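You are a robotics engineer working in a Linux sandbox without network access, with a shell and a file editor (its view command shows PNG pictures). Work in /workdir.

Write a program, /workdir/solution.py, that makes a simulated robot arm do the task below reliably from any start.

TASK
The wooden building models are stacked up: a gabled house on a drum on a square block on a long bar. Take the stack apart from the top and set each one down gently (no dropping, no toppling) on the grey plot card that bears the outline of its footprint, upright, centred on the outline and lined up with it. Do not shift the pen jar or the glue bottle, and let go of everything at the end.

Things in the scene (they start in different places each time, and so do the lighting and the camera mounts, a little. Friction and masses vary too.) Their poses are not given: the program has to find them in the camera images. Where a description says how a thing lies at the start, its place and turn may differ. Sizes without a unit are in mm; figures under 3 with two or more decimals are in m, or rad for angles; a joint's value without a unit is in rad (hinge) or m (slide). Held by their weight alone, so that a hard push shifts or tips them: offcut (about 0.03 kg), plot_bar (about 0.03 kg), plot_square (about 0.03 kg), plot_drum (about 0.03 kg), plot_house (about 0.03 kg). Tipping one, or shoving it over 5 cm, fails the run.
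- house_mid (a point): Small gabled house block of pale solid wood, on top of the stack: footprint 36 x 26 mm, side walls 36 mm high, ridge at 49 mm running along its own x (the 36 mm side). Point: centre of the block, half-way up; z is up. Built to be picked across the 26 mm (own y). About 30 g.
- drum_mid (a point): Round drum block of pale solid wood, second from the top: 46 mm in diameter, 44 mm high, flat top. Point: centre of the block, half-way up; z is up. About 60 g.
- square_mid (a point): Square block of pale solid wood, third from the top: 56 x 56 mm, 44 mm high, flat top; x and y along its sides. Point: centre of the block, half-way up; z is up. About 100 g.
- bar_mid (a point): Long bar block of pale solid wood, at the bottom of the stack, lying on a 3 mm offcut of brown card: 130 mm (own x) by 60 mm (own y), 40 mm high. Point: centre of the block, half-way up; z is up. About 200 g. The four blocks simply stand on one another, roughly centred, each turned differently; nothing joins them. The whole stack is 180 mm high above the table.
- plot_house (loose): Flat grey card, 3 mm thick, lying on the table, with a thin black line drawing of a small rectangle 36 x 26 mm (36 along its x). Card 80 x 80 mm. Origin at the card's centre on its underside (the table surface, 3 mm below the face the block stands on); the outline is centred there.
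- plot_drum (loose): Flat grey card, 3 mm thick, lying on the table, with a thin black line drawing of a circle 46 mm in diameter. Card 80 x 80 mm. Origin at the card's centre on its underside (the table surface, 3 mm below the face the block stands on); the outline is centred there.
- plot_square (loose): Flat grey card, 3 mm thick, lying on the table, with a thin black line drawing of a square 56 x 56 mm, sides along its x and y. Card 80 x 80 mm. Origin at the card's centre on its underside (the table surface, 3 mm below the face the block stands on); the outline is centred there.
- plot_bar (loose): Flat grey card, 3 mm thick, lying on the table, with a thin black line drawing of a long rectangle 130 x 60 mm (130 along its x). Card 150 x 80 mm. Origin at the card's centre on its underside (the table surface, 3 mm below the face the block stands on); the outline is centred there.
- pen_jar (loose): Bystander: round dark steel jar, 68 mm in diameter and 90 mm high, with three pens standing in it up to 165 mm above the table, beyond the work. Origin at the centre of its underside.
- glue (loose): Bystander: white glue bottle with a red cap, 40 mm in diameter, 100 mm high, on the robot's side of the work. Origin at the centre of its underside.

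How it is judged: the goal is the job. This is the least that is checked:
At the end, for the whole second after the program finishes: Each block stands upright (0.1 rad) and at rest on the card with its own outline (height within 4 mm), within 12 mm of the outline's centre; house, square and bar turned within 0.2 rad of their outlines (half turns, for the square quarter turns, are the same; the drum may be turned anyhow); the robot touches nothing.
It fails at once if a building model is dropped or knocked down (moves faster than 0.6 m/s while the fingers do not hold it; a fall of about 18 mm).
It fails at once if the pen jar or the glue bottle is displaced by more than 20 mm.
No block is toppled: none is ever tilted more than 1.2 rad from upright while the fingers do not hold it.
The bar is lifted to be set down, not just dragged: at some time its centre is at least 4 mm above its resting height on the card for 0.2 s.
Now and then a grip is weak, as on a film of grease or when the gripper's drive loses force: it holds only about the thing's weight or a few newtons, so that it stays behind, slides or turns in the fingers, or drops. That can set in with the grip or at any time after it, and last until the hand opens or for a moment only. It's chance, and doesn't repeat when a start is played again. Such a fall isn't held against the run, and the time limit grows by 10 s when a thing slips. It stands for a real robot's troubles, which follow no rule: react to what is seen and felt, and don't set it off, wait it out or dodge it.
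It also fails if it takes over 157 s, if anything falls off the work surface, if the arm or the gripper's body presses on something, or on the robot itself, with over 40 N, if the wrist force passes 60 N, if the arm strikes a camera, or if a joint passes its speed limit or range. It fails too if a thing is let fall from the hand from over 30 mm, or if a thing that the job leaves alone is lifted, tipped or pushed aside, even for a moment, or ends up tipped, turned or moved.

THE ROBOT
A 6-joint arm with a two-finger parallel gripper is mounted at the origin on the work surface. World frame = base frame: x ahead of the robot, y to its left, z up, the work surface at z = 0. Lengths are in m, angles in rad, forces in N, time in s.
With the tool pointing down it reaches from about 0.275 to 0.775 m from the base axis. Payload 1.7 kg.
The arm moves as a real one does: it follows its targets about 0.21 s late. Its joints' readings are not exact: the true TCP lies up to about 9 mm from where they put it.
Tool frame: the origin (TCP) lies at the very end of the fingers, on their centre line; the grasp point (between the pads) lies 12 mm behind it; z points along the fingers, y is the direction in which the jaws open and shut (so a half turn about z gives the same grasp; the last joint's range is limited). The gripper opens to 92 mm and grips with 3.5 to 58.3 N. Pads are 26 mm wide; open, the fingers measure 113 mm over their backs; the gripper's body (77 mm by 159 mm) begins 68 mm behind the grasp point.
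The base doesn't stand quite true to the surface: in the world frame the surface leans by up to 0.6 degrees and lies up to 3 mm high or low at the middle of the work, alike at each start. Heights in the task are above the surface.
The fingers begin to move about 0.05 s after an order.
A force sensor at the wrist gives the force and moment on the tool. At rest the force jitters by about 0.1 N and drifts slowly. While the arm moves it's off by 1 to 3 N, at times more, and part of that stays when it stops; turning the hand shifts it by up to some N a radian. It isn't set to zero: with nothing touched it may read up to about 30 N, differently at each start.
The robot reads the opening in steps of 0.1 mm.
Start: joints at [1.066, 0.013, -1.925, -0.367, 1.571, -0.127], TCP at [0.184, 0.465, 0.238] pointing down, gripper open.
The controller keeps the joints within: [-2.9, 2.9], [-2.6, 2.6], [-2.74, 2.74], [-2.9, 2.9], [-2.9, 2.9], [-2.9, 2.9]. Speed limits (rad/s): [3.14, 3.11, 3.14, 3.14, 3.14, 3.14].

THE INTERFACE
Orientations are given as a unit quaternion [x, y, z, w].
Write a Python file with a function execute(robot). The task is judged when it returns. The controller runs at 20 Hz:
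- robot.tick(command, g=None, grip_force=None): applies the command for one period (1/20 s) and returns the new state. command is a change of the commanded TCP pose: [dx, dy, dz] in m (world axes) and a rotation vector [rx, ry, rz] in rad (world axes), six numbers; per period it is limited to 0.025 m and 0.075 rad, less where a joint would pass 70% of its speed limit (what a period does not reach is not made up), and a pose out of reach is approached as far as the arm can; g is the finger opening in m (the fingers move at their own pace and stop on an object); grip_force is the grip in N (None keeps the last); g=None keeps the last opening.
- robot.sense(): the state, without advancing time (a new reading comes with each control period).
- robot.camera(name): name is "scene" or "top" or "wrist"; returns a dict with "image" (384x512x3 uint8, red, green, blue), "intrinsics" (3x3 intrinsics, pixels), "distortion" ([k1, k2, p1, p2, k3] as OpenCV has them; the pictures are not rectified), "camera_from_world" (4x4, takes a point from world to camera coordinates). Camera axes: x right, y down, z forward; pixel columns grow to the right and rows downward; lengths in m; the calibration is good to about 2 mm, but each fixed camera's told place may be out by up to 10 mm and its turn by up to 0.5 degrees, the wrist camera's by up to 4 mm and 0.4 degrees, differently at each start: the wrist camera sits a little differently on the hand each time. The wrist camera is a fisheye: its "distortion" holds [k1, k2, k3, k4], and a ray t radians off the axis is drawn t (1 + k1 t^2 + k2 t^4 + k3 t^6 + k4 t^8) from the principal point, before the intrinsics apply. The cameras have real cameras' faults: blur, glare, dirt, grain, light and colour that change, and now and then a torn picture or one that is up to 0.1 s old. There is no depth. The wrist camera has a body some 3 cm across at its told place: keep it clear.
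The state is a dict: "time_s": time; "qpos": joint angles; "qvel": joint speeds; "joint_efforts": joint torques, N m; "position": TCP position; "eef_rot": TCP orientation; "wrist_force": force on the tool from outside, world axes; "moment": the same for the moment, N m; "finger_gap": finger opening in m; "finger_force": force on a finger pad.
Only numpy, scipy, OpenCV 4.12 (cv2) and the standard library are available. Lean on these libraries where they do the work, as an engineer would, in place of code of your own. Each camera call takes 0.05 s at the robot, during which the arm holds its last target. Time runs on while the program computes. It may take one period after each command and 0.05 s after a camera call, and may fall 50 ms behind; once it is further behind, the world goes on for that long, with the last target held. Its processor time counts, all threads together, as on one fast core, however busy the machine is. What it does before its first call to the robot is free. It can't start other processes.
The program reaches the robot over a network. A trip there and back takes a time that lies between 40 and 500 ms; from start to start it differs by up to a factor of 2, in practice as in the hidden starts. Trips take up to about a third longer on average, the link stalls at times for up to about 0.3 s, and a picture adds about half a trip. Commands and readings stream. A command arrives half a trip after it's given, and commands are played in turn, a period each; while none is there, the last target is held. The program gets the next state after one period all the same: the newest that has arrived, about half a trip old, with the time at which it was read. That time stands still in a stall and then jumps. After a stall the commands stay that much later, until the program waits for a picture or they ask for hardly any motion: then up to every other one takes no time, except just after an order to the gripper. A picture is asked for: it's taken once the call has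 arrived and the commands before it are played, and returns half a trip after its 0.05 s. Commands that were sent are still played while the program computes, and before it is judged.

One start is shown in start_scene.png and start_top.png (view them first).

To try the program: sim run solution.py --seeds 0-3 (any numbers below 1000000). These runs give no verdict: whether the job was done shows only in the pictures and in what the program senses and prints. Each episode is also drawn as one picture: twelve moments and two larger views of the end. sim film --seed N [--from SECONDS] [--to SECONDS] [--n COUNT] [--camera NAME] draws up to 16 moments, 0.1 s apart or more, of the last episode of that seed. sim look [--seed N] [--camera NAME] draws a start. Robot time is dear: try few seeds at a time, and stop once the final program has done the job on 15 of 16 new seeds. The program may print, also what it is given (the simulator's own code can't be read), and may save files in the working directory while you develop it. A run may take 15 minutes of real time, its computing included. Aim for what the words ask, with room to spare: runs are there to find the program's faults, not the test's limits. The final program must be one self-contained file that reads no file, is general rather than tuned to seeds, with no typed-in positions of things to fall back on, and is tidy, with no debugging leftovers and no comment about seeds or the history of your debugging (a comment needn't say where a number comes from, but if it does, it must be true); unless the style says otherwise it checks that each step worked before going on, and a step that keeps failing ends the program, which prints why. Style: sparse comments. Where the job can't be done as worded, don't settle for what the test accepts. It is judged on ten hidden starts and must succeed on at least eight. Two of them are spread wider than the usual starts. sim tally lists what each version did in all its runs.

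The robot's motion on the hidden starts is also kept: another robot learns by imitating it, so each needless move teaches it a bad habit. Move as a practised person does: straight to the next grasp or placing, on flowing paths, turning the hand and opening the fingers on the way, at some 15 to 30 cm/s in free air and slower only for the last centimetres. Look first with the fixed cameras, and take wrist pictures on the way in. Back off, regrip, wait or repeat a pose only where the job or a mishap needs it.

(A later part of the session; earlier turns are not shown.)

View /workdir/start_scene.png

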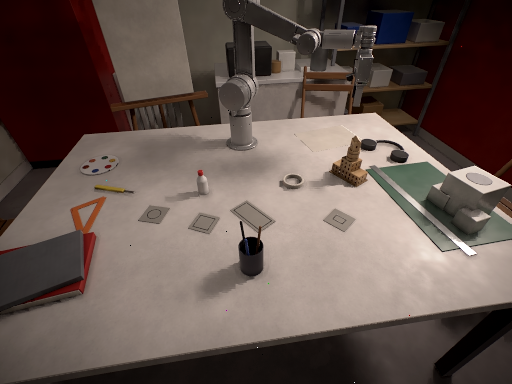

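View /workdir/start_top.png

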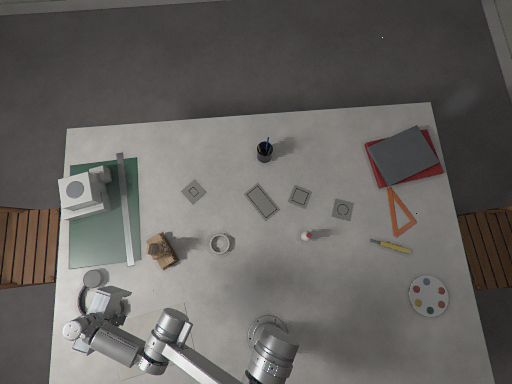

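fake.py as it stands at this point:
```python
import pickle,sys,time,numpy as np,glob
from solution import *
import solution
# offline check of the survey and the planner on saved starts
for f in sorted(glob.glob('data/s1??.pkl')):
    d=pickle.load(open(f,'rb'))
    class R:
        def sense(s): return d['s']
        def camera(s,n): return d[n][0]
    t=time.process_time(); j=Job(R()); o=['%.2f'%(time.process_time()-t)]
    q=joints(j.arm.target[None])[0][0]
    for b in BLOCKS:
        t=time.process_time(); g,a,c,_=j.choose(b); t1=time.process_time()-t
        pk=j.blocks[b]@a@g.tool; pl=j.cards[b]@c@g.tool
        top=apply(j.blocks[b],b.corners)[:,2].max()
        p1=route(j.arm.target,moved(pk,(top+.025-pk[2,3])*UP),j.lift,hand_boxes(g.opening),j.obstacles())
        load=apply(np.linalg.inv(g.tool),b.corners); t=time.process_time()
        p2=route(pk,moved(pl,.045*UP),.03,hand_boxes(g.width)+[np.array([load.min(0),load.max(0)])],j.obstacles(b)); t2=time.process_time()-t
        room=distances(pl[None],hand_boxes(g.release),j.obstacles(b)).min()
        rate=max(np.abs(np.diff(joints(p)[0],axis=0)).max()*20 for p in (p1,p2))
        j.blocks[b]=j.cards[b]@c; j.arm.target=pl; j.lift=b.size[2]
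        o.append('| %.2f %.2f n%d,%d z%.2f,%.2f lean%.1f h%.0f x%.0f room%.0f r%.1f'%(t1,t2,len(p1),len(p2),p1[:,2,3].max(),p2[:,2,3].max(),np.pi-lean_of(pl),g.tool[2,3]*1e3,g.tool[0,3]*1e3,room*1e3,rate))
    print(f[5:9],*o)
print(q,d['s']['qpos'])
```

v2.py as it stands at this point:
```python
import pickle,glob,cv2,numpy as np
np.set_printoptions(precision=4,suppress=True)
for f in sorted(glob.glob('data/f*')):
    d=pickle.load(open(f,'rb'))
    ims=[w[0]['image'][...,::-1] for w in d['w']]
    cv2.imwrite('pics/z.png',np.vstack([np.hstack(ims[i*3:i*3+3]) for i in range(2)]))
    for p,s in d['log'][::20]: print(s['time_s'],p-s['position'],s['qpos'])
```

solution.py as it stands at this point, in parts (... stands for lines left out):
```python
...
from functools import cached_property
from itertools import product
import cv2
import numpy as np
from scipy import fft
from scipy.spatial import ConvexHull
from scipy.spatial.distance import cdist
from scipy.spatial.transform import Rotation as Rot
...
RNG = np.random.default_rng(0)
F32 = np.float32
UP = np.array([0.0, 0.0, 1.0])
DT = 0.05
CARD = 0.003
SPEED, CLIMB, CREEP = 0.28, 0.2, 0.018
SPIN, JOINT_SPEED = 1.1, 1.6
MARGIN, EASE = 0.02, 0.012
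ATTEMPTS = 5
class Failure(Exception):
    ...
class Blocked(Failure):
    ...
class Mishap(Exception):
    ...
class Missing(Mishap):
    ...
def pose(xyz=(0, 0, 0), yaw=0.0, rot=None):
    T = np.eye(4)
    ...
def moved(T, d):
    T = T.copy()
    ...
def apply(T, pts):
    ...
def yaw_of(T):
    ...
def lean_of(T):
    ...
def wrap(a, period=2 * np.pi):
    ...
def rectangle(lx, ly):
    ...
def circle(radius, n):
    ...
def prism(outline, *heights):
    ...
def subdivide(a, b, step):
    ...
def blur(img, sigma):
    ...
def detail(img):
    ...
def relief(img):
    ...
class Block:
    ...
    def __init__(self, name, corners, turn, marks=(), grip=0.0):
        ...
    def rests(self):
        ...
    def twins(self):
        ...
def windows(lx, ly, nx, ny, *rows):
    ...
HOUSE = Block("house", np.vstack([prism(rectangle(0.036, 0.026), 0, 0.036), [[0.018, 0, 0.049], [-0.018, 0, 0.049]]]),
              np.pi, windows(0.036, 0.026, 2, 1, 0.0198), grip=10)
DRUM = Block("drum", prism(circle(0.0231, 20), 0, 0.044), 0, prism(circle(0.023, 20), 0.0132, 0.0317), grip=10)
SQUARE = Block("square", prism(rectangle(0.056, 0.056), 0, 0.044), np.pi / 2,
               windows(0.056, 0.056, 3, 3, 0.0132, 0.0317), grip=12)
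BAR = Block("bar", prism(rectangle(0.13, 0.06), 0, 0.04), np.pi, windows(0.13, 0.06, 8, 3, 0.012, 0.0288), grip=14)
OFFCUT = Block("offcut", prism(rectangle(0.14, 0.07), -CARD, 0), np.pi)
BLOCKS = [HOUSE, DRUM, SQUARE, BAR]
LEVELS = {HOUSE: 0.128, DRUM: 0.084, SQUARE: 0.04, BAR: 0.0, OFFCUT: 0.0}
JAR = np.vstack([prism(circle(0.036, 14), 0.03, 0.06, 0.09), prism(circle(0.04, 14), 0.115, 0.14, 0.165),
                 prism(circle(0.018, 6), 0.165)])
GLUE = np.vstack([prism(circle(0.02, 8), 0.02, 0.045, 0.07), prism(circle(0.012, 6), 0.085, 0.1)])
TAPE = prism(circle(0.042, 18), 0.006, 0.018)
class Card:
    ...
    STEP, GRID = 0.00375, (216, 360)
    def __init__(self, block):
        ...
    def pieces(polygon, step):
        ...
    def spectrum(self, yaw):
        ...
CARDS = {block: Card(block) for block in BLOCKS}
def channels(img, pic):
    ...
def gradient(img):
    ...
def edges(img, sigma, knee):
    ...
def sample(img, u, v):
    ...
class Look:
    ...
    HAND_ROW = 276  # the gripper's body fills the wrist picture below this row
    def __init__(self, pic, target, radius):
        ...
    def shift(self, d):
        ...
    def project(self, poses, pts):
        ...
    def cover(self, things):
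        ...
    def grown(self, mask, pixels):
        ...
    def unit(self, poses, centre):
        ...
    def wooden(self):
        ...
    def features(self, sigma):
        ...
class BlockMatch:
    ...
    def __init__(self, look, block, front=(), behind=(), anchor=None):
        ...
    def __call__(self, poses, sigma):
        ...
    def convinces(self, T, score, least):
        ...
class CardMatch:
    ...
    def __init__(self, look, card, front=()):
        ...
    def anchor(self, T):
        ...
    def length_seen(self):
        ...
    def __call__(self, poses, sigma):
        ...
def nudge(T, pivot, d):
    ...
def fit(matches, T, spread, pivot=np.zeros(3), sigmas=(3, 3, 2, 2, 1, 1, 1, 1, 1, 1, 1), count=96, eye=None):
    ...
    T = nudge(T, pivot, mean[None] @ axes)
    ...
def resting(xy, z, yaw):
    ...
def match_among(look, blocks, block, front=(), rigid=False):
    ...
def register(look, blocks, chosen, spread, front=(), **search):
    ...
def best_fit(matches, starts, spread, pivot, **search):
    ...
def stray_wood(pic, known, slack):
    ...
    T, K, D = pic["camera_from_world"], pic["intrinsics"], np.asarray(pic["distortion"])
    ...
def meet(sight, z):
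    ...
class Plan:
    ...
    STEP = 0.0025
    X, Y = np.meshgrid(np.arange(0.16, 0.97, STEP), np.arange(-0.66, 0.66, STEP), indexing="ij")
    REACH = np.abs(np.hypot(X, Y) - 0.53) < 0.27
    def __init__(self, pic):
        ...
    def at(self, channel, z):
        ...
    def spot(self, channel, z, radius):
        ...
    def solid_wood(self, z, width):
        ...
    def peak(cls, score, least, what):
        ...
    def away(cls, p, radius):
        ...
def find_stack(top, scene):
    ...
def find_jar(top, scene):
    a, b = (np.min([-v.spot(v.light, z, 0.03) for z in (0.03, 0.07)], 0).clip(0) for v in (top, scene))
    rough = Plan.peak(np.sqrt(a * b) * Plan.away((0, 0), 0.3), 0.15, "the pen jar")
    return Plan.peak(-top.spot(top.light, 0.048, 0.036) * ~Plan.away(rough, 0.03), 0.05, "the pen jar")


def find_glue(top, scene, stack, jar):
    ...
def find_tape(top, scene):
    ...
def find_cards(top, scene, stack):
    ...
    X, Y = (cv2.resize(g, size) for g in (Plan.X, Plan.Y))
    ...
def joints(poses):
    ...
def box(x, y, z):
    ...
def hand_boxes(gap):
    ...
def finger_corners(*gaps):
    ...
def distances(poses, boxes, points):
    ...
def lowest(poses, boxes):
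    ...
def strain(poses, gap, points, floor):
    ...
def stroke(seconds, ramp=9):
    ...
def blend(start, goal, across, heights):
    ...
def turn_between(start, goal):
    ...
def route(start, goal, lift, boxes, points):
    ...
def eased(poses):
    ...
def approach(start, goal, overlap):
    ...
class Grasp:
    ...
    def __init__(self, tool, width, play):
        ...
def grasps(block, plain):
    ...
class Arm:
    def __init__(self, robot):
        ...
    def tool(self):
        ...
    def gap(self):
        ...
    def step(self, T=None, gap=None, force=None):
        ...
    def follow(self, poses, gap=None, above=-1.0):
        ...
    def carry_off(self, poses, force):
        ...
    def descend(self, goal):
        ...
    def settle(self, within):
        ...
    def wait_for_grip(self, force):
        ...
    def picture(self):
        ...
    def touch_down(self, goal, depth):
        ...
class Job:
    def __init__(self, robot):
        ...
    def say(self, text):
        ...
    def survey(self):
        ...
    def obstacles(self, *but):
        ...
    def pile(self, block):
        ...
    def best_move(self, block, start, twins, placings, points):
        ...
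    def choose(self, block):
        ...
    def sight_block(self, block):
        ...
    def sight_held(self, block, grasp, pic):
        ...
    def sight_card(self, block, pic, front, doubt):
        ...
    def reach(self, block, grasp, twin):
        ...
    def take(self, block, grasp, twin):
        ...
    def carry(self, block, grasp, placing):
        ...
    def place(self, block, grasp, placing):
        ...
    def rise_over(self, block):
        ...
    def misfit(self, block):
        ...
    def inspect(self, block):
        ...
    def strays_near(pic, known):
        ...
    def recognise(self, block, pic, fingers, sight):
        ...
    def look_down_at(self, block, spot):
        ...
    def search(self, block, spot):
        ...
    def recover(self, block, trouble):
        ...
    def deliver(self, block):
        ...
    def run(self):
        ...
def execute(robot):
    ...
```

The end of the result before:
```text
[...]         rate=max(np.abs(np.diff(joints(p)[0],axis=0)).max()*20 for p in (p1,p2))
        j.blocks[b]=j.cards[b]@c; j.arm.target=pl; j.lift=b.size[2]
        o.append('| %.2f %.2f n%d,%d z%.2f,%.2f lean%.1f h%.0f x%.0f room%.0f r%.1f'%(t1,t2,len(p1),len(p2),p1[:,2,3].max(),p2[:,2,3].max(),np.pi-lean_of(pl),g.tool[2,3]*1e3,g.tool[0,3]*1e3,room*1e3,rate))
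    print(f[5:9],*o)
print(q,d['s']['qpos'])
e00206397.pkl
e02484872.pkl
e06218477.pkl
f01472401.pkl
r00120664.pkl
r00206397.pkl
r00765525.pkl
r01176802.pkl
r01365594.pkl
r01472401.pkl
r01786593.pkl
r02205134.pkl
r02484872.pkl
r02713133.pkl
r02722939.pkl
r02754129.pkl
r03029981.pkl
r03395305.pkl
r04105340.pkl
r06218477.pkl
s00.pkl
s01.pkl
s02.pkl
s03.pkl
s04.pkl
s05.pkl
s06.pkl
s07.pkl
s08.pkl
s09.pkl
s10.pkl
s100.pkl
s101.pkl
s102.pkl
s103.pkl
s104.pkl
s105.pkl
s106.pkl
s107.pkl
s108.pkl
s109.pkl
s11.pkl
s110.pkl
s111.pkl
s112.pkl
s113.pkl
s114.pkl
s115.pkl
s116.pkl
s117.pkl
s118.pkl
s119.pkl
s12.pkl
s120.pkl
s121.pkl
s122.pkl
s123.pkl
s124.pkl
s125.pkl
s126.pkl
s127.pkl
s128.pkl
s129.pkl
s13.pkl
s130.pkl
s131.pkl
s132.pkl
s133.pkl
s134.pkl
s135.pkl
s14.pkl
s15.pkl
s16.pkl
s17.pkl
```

```bash
cd /workdir && sed -n 920,984p solution.py; cat > t17.py <<'E'
from solution import *
import pickle,glob
ims=[]
for f in sorted(glob.glob('data/s*.pkl')):
    d=pickle.load(open(f,'rb'))
    try: top,scene=Plan(d['top'][0]),Plan(d['scene'][0])
    except Exception as e: print(f,e); continue
    j=find_jar(top,scene)
    a, b = (np.min([-v.spot(v.light, z, 0.03) for z in (0.03, 0.07)], 0).clip(0) for v in (top, scene))
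    s=np.sqrt(a*b)* Plan.away((0, 0), 0.3); i=np.unravel_index(s.argmax(),s.shape)
    s2=s*Plan.away(j,0.08); k=np.unravel_index(s2.argmax(),s.shape)
    print(f,j[:2].round(3),'%.2f %.2f %.2f'%(s[i],a[i],b[i]),'2nd %.2f %.2f %.2f at %.2f %.2f'%(s2[k],a[k],b[k],Plan.X[k],Plan.Y[k]))
    if '123' in f: cv2.imwrite('pics/z.png',np.vstack([np.hstack([d['top'][0]['image'][...,::-1],d['scene'][0]['image'][...,::-1]]),np.repeat((np.hstack([cv2.resize(a,(512,384)),cv2.resize(b,(512,384))])*255).clip(0,255).astype(np.uint8)[...,None],3,2)]))
E
python3 t17.py
```

View /workdir/pics/z.png

```text
                    strain, (picks, places), (grasp.opening, grasp.release), points, floors)
                both = np.where(usable, first, np.inf)[:, None] + second
                turning = np.abs(pick_yaws - heading)[:, None] + np.abs(pick_yaws[:, None] - place_yaws)
                total = cost + both + 0.7 * turning
                i, j = np.unravel_index(total.argmin(), total.shape)
                if total[i, j] < least:
                    least, choice, easy = total[i, j], (grasp, twins[i], placings[j]), both[i, j] < 1.2
            if easy:
                break
        return choice

    def choose(self, block):
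        """The next move of a block, and whether it ends on the outline.

        A fallen block may first have to be stood up at any turn, or even laid down the other way round.
        """
        start, twins = self.blocks[block], np.array(block.twins())
        around = self.obstacles(block)
        points = self.obstacles(*self.pile(block)), around
        move = self.best_move(block, start, twins, twins, points)
        if move:
            return *move, True
        turns = np.array(DRUM.twins())
        if lean_of(start) > 0.3:
            if move := self.best_move(block, start, twins, turns, points):
                return *move, False
            lying = moved(start, -apply(start, block.centre))
            lying[2, 3] -= apply(lying, block.corners)[:, 2].min()
            outward = self.cards[block][:3, 3] / np.linalg.norm(self.cards[block][:3, 3])
            for placing in sorted(turns @ lying, key=lambda T: abs((self.cards[block] @ T)[:3, 2] @ outward))[:8]:
                if self.best_move(block, self.cards[block] @ placing, twins, turns, (around, around)):
                    for twin in twins:
                        if move := self.best_move(block, start, twin[None], (placing @ twin)[None], points):
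                            return *move, False
        raise Blocked(f"the {block.name} cannot be taken as it lies")

    # ------------------------------------------------------------ wrist pictures

    def sight_block(self, block):
        """Refine the pose of a resting block, and of what lies under it."""
        pile, guess = self.pile(block), self.blocks[block]
        upright = lean_of(guess) < 0.3
        for retry in range(3):
            pic, _, fingers = self.arm.picture()
            unsure = retry or not self.registered
            radius = block.radius + 0.05 if self.disturbed else 0.085 if unsure else min(block.radius + 0.03, 0.09)
            look, shift = Look(pic, apply(guess, block.centre), radius), np.zeros(3)
            if not self.disturbed:
                shift = register(look, self.blocks, pile[:2] if self.registered else [HOUSE, BAR, OFFCUT],
                                 resting(0.011 if unsure else 0.006, 0.004, 0), fingers,
                                 sigmas=(3, 3, 2, 2, 2, 1, 1), count=96 if unsure else 64)
            blocks = {b: moved(T, shift) if b in pile else T for b, T in self.blocks.items()}
            match = match_among(look, blocks, block, fingers)
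            starts = [blocks[block]]
            if upright and (unsure or len(pile) > 2):
                starts += [blocks[block] @ pose(yaw=a) for a in np.arange(np.pi / 4, block.turn - 0.01, np.pi / 4)]
            turning = 0.12 if block.turn or not upright else 0
            if self.disturbed:
                grid = [moved(T, [x, y, 0]) for T in starts for x, y in product((-0.025, 0, 0.025), repeat=2)]
                starts = [best_fit([match], grid, resting(0.009, 0, 2 * turning), block.centre,
                                   sigmas=(3, 3, 2, 2, 1), count=64)[0]]
            elif len(pile) == 2:
                starts.append(guess)
            T, score = best_fit([match], starts, resting(0.0025, 0.003, turning), block.centre,
                                sigmas=(2, 2, 1, 1, 1, 1), count=64, eye=look.eye)
data/s00.pkl [ 0.855 -0.015] 0.59 0.71 0.49 2nd 0.38 0.21 0.70 at 0.97 0.62
data/s01.pkl [ 0.743 -0.01 ] 0.53 0.42 0.66 2nd 0.29 0.15 0.53 at 0.97 -0.56
data/s02.pkl [ 0.835 -0.   ] 0.68 0.84 0.56 2nd 0.39 0.27 0.57 at 0.97 0.60
data/s03.pkl [ 0.793 -0.023] 0.70 0.80 0.61 2nd 0.32 0.19 0.54 at 0.97 0.61
data/s04.pkl [0.773 0.05 ] 0.61 0.60 0.62 2nd 0.32 0.14 0.76 at 0.97 0.62
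data/s05.pkl [0.743 0.032] 0.65 0.61 0.70 2nd 0.35 0.20 0.62 at 0.97 0.62
data/s06.pkl [ 0.815 -0.   ] 0.72 0.86 0.60 2nd 0.37 0.30 0.44 at 0.96 -0.59
data/s07.pkl [0.78  0.002] 0.77 0.83 0.71 2nd 0.31 0.20 0.47 at 0.20 0.57
data/s08.pkl [0.745 0.025] 0.66 0.75 0.58 2nd 0.46 0.35 0.62 at 0.97 0.58
data/s09.pkl [ 0.783 -0.015] 0.73 0.72 0.73 2nd 0.36 0.19 0.69 at 0.97 0.62
data/s10.pkl [ 0.753 -0.005] 0.68 0.82 0.57 2nd 0.34 0.18 0.64 at 0.97 0.65
data/s100.pkl [0.823 0.01 ] 0.74 0.82 0.66 2nd 0.32 0.15 0.68 at 0.97 0.64
data/s101.pkl [ 0.798 -0.03 ] 0.72 0.80 0.64 2nd 0.37 0.15 0.88 at 0.97 0.63
data/s102.pkl [0.75  0.005] 0.74 0.73 0.75 2nd 0.42 0.28 0.63 at 0.96 0.65
data/s103.pkl [0.743 0.025] 0.54 0.38 0.76 2nd 0.33 0.15 0.71 at 0.97 0.61
data/s104.pkl [0.618 0.035] 0.66 0.80 0.54 2nd 0.36 0.26 0.50 at 0.97 0.62
data/s105.pkl [ 0.785 -0.003] 0.57 0.55 0.58 2nd 0.38 0.19 0.76 at 0.97 0.61
data/s106.pkl [ 0.783 -0.043] 0.73 0.85 0.63 2nd 0.53 0.42 0.67 at 0.97 0.62
data/s107.pkl [ 0.795 -0.013] 0.75 0.84 0.66 2nd 0.31 0.33 0.28 at 0.40 0.28
data/s108.pkl [ 0.765 -0.033] 0.62 0.64 0.59 2nd 0.35 0.16 0.77 at 0.97 0.59
data/s109.pkl [ 0.8   -0.023] 0.53 0.62 0.45 2nd 0.31 0.13 0.74 at 0.97 0.62
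data/s11.pkl [ 0.79  -0.063] 0.56 0.34 0.94 2nd 0.25 0.26 0.23 at 0.26 0.66
data/s110.pkl [ 0.75  -0.023] 0.65 0.63 0.67 2nd 0.25 0.21 0.29 at 0.93 -0.60
data/s111.pkl [0.753 0.032] 0.83 0.83 0.82 2nd 0.39 0.24 0.64 at 0.20 0.56
data/s112.pkl [0.783 0.03 ] 0.64 0.53 0.79 2nd 0.33 0.18 0.62 at 0.97 0.61
data/s113.pkl [ 0.795 -0.02 ] 0.68 0.76 0.62 2nd 0.46 0.21 1.03 at 0.97 0.63
data/s114.pkl [ 0.828 -0.075] 0.61 0.70 0.52 2nd 0.43 0.26 0.72 at 0.97 0.62
data/s115.pkl [ 0.8   -0.053] 0.61 0.49 0.75 2nd 0.27 0.18 0.42 at 0.95 0.61
data/s116.pkl [0.77  0.007] 0.46 0.32 0.66 2nd 0.27 0.11 0.68 at 0.97 0.61
data/s117.pkl [0.808 0.03 ] 0.68 0.85 0.54 2nd 0.39 0.19 0.79 at 0.97 0.60
data/s118.pkl [ 0.81  -0.025] 0.55 0.48 0.64 2nd 0.32 0.13 0.77 at 0.97 0.57
data/s119.pkl [0.763 0.005] 0.57 0.71 0.46 2nd 0.37 0.20 0.68 at 0.97 0.57
data/s12.pkl [0.75 0.02] 0.66 0.88 0.49 2nd 0.35 0.17 0.72 at 0.97 0.61
data/s120.pkl [ 0.808 -0.035] 0.72 0.87 0.61 2nd 0.33 0.25 0.43 at 0.28 0.66
data/s121.pkl [ 0.76  -0.038] 0.62 0.73 0.52 2nd 0.32 0.13 0.83 at 0.97 0.62
data/s122.pkl [ 0.788 -0.078] 0.61 0.76 0.49 2nd 0.44 0.27 0.72 at 0.97 0.60
data/s123.pkl [ 0.968 -0.555] 0.57 0.51 0.63 2nd 0.54 0.53 0.56 at 0.97 0.62
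data/s124.pkl [0.808 0.002] 0.63 0.73 0.54 2nd 0.32 0.24 0.43 at 0.97 -0.60
data/s125.pkl [ 0.788 -0.015] 0.54 0.40 0.75 2nd 0.26 0.13 0.50 at 0.94 0.58
data/s126.pkl [ 0.79 -0.01] 0.67 0.76 0.60 2nd 0.30 0.20 0.44 at 0.97 -0.57
data/s127.pkl [ 0.79  -0.003] 0.45 0.42 0.49 2nd 0.39 0.23 0.67 at 0.97 0.60
data/s128.pkl [ 0.79  -0.028] 0.65 0.85 0.50 2nd 0.31 0.23 0.42 at 0.96 -0.61
data/s129.pkl [ 0.785 -0.073] 0.62 0.50 0.77 2nd 0.29 0.11 0.77 at 0.97 0.64
data/s13.pkl [ 0.918 -0.098] 0.57 0.43 0.74 2nd 0.37 0.23 0.61 at 0.97 0.62
data/s130.pkl [0.763 0.022] 0.67 0.81 0.56 2nd 0.38 0.18 0.81 at 0.97 0.60
data/s131.pkl [ 0.798 -0.025] 0.84 0.86 0.83 2nd 0.31 0.15 0.66 at 0.97 0.66
data/s132.pkl [0.835 0.012] 0.66 0.78 0.56 2nd 0.43 0.32 0.58 at 0.97 0.63
data/s133.pkl [0.775 0.03 ] 0.65 0.81 0.53 2nd 0.34 0.17 0.69 at 0.96 0.59
data/s134.pkl [0.79 0.03] 0.72 0.74 0.70 2nd 0.31 0.13 0.72 at 0.97 0.63
data/s135.pkl [ 0.795 -0.005] 0.66 0.67 0.65 2nd 0.43 0.36 0.51 at 0.97 -0.58
data/s14.pkl [0.818 0.065] 0.63 0.64 0.61 2nd 0.36 0.18 0.73 at 0.97 0.64
data/s15.pkl [ 0.793 -0.003] 0.68 0.70 0.65 2nd 0.34 0.19 0.63 at 0.97 0.64
data/s16.pkl [ 0.743 -0.043] 0.59 0.74 0.47 2nd 0.29 0.29 0.29 at 0.51 0.04
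data/s17.pkl [ 0.785 -0.028] 0.79 0.75 0.83 2nd 0.28 0.17 0.48 at 0.94 0.66
```

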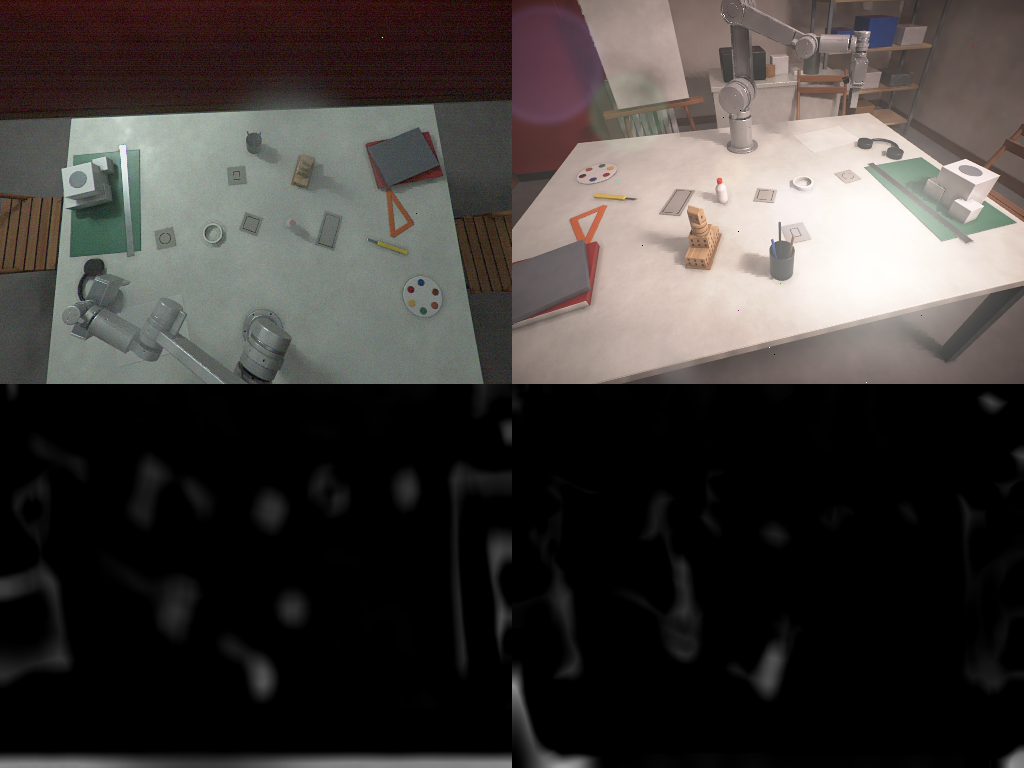

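```bash
cd /workdir && python3 - <<'E'
s=open('solution.py').read()
s=s.replace('''    rough = Plan.peak(np.sqrt(a * b) * Plan.away((0, 0), 0.3), 0.15, "the pen jar")
''','''    beyond = (Plan.X > 0.45) & ~Plan.away((0, 0), 1.02)
    rough = Plan.peak(np.sqrt(a * b) * beyond, 0.15, "the pen jar")
''')
open('solution.py','w').write(s)
s=open('t17.py').read().replace("Plan.away((0, 0), 0.3)","((Plan.X > 0.45) & ~Plan.away((0, 0), 1.02))")
open('t17.py','w').write(s)
E
python3 t17.py | awk '{print}' | sed 's/data\///' | cut -c1-90; python3 fake.py | grep -E '^s123|^s104'; awk 'length>120' solution.py; python3 -m pyflakes solution.py 2>&1 | head; grep -n -i -E 'seed|dbg|debug' solution.py
```

```text
s00.pkl [ 0.855 -0.015] 0.59 0.71 0.49 2nd 0.22 0.20 0.24 at 0.61 -0.53
s01.pkl [ 0.743 -0.01 ] 0.53 0.42 0.66 2nd 0.26 0.16 0.40 at 0.76 -0.66
s02.pkl [ 0.835 -0.   ] 0.68 0.84 0.56 2nd 0.20 0.20 0.19 at 0.62 -0.53
s03.pkl [ 0.793 -0.023] 0.70 0.80 0.61 2nd 0.23 0.16 0.33 at 0.65 -0.18
s04.pkl [0.773 0.05 ] 0.61 0.60 0.62 2nd 0.23 0.15 0.36 at 0.54 -0.29
s05.pkl [0.743 0.032] 0.65 0.61 0.70 2nd 0.21 0.23 0.19 at 0.51 0.41
s06.pkl [ 0.815 -0.   ] 0.72 0.86 0.60 2nd 0.20 0.27 0.15 at 0.61 0.60
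s07.pkl [0.78  0.002] 0.77 0.83 0.71 2nd 0.29 0.23 0.35 at 0.52 0.03
s08.pkl [0.745 0.025] 0.66 0.75 0.58 2nd 0.17 0.14 0.21 at 0.64 -0.53
s09.pkl [ 0.783 -0.015] 0.73 0.72 0.73 2nd 0.29 0.30 0.29 at 0.59 -0.02
s10.pkl [ 0.753 -0.005] 0.68 0.82 0.57 2nd 0.20 0.17 0.24 at 0.62 -0.52
s100.pkl [0.823 0.01 ] 0.74 0.82 0.66 2nd 0.23 0.27 0.19 at 0.63 0.60
s101.pkl [ 0.798 -0.03 ] 0.72 0.80 0.64 2nd 0.18 0.15 0.21 at 0.63 -0.52
s102.pkl [0.75  0.005] 0.74 0.73 0.75 2nd 0.34 0.26 0.43 at 0.51 0.23
s103.pkl [0.743 0.025] 0.54 0.38 0.76 2nd 0.17 0.10 0.27 at 0.78 -0.66
s104.pkl [0.618 0.035] 0.66 0.80 0.54 2nd 0.30 0.24 0.38 at 0.58 0.19
s105.pkl [ 0.785 -0.003] 0.57 0.55 0.58 2nd 0.29 0.20 0.41 at 0.51 -0.04
s106.pkl [ 0.783 -0.043] 0.73 0.85 0.63 2nd 0.31 0.39 0.25 at 0.48 0.26
s107.pkl [ 0.795 -0.013] 0.75 0.84 0.66 2nd 0.21 0.17 0.25 at 0.68 0.58
s108.pkl [ 0.765 -0.033] 0.62 0.64 0.59 2nd 0.21 0.17 0.25 at 0.61 -0.53
s109.pkl [ 0.8   -0.023] 0.53 0.62 0.45 2nd 0.20 0.15 0.27 at 0.69 -0.14
s11.pkl [ 0.79  -0.063] 0.56 0.34 0.94 2nd 0.18 0.14 0.23 at 0.61 -0.52
s110.pkl [ 0.75  -0.023] 0.65 0.63 0.67 2nd 0.21 0.15 0.28 at 0.53 -0.21
s111.pkl [0.753 0.032] 0.83 0.83 0.82 2nd 0.25 0.23 0.27 at 0.66 0.59
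s112.pkl [0.783 0.03 ] 0.64 0.53 0.79 2nd 0.20 0.13 0.32 at 0.45 -0.32
s113.pkl [ 0.795 -0.02 ] 0.68 0.76 0.62 2nd 0.27 0.20 0.36 at 0.52 -0.02
s114.pkl [ 0.828 -0.075] 0.61 0.70 0.52 2nd 0.34 0.36 0.33 at 0.59 0.15
s115.pkl [ 0.8   -0.053] 0.61 0.49 0.75 2nd 0.19 0.20 0.18 at 0.50 0.41
s116.pkl [0.77  0.007] 0.46 0.32 0.66 2nd 0.16 0.13 0.20 at 0.61 -0.51
s117.pkl [0.808 0.03 ] 0.68 0.85 0.54 2nd 0.32 0.28 0.37 at 0.57 0.01
s118.pkl [ 0.81  -0.025] 0.55 0.48 0.64 2nd 0.29 0.26 0.34 at 0.59 0.19
s119.pkl [0.763 0.005] 0.57 0.71 0.46 2nd 0.27 0.33 0.23 at 0.54 -0.01
s12.pkl [0.75 0.02] 0.66 0.88 0.49 2nd 0.23 0.34 0.15 at 0.56 0.02
s120.pkl [ 0.808 -0.035] 0.72 0.87 0.61 2nd 0.27 0.26 0.28 at 0.51 0.33
s121.pkl [ 0.76  -0.038] 0.62 0.73 0.52 2nd 0.17 0.15 0.19 at 0.62 -0.53
s122.pkl [ 0.788 -0.078] 0.61 0.76 0.49 2nd 0.23 0.17 0.30 at 0.52 0.01
s123.pkl [0.79  0.015] 0.28 0.28 0.28 2nd 0.22 0.15 0.33 at 0.78 -0.66
s124.pkl [0.808 0.002] 0.63 0.73 0.54 2nd 0.23 0.24 0.23 at 0.51 -0.23
s125.pkl [ 0.788 -0.015] 0.54 0.40 0.75 2nd 0.19 0.12 0.31 at 0.53 0.21
s126.pkl [ 0.79 -0.01] 0.67 0.76 0.60 2nd 0.27 0.23 0.32 at 0.57 -0.03
s127.pkl [ 0.79  -0.003] 0.45 0.42 0.49 2nd 0.24 0.27 0.21 at 0.47 -0.10
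s128.pkl [ 0.79  -0.028] 0.65 0.85 0.50 2nd 0.25 0.17 0.36 at 0.61 -0.20
s129.pkl [ 0.785 -0.073] 0.62 0.50 0.77 2nd 0.18 0.18 0.18 at 0.61 -0.53
s13.pkl [ 0.918 -0.098] 0.57 0.43 0.74 2nd 0.21 0.19 0.24 at 0.62 -0.52
s130.pkl [0.763 0.022] 0.67 0.81 0.56 2nd 0.29 0.21 0.40 at 0.47 -0.04
s131.pkl [ 0.798 -0.025] 0.84 0.86 0.83 2nd 0.24 0.20 0.29 at 0.63 -0.16
s132.pkl [0.835 0.012] 0.66 0.78 0.56 2nd 0.22 0.27 0.18 at 0.45 0.38
s133.pkl [0.775 0.03 ] 0.65 0.81 0.53 2nd 0.20 0.12 0.33 at 0.66 -0.11
s134.pkl [0.79 0.03] 0.72 0.74 0.70 2nd 0.24 0.20 0.28 at 0.63 -0.12
s135.pkl [ 0.795 -0.005] 0.66 0.67 0.65 2nd 0.27 0.32 0.23 at 0.54 0.38
s14.pkl [0.818 0.065] 0.63 0.64 0.61 2nd 0.25 0.29 0.22 at 0.51 -0.18
s15.pkl [ 0.793 -0.003] 0.68 0.70 0.65 2nd 0.33 0.34 0.32 at 0.57 0.14
s16.pkl [ 0.743 -0.043] 0.59 0.74 0.47 2nd 0.29 0.29 0.29 at 0.51 0.04
s17.pkl [ 0.785 -0.028] 0.79 0.75 0.83 2nd 0.25 0.19 0.33 at 0.47 -0.15
s104 0.45 | 0.00 0.01 n42,49 z0.24,0.18 lean0.0 h14 x0 room22 r0.9 | 0.00 0.00 n49,26 z0.16,0.14 lean0.0 h14 x0 room64 r0.8 | 0.00 0.02 n27,33 z0.11,0.11 lean0.0 h14 x0 room35 r1.1 | 0.22 0.15 n56,92 z0.11,0.22 lean0.0 h14 x28 room26 r0.9
s123 0.57 | 0.01 0.01 n66,34 z0.24,0.18 lean0.0 h14 x0 room21 r1.2 | 0.00 0.01 n34,60 z0.16,0.14 lean0.0 h14 x0 room113 r0.8 | 0.00 0.01 n61,35 z0.11,0.09 lean0.0 h14 x0 room65 r1.0 | 0.00 0.01 n38,32 z0.07,0.06 lean0.0 h14 x0 room73 r1.0
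```

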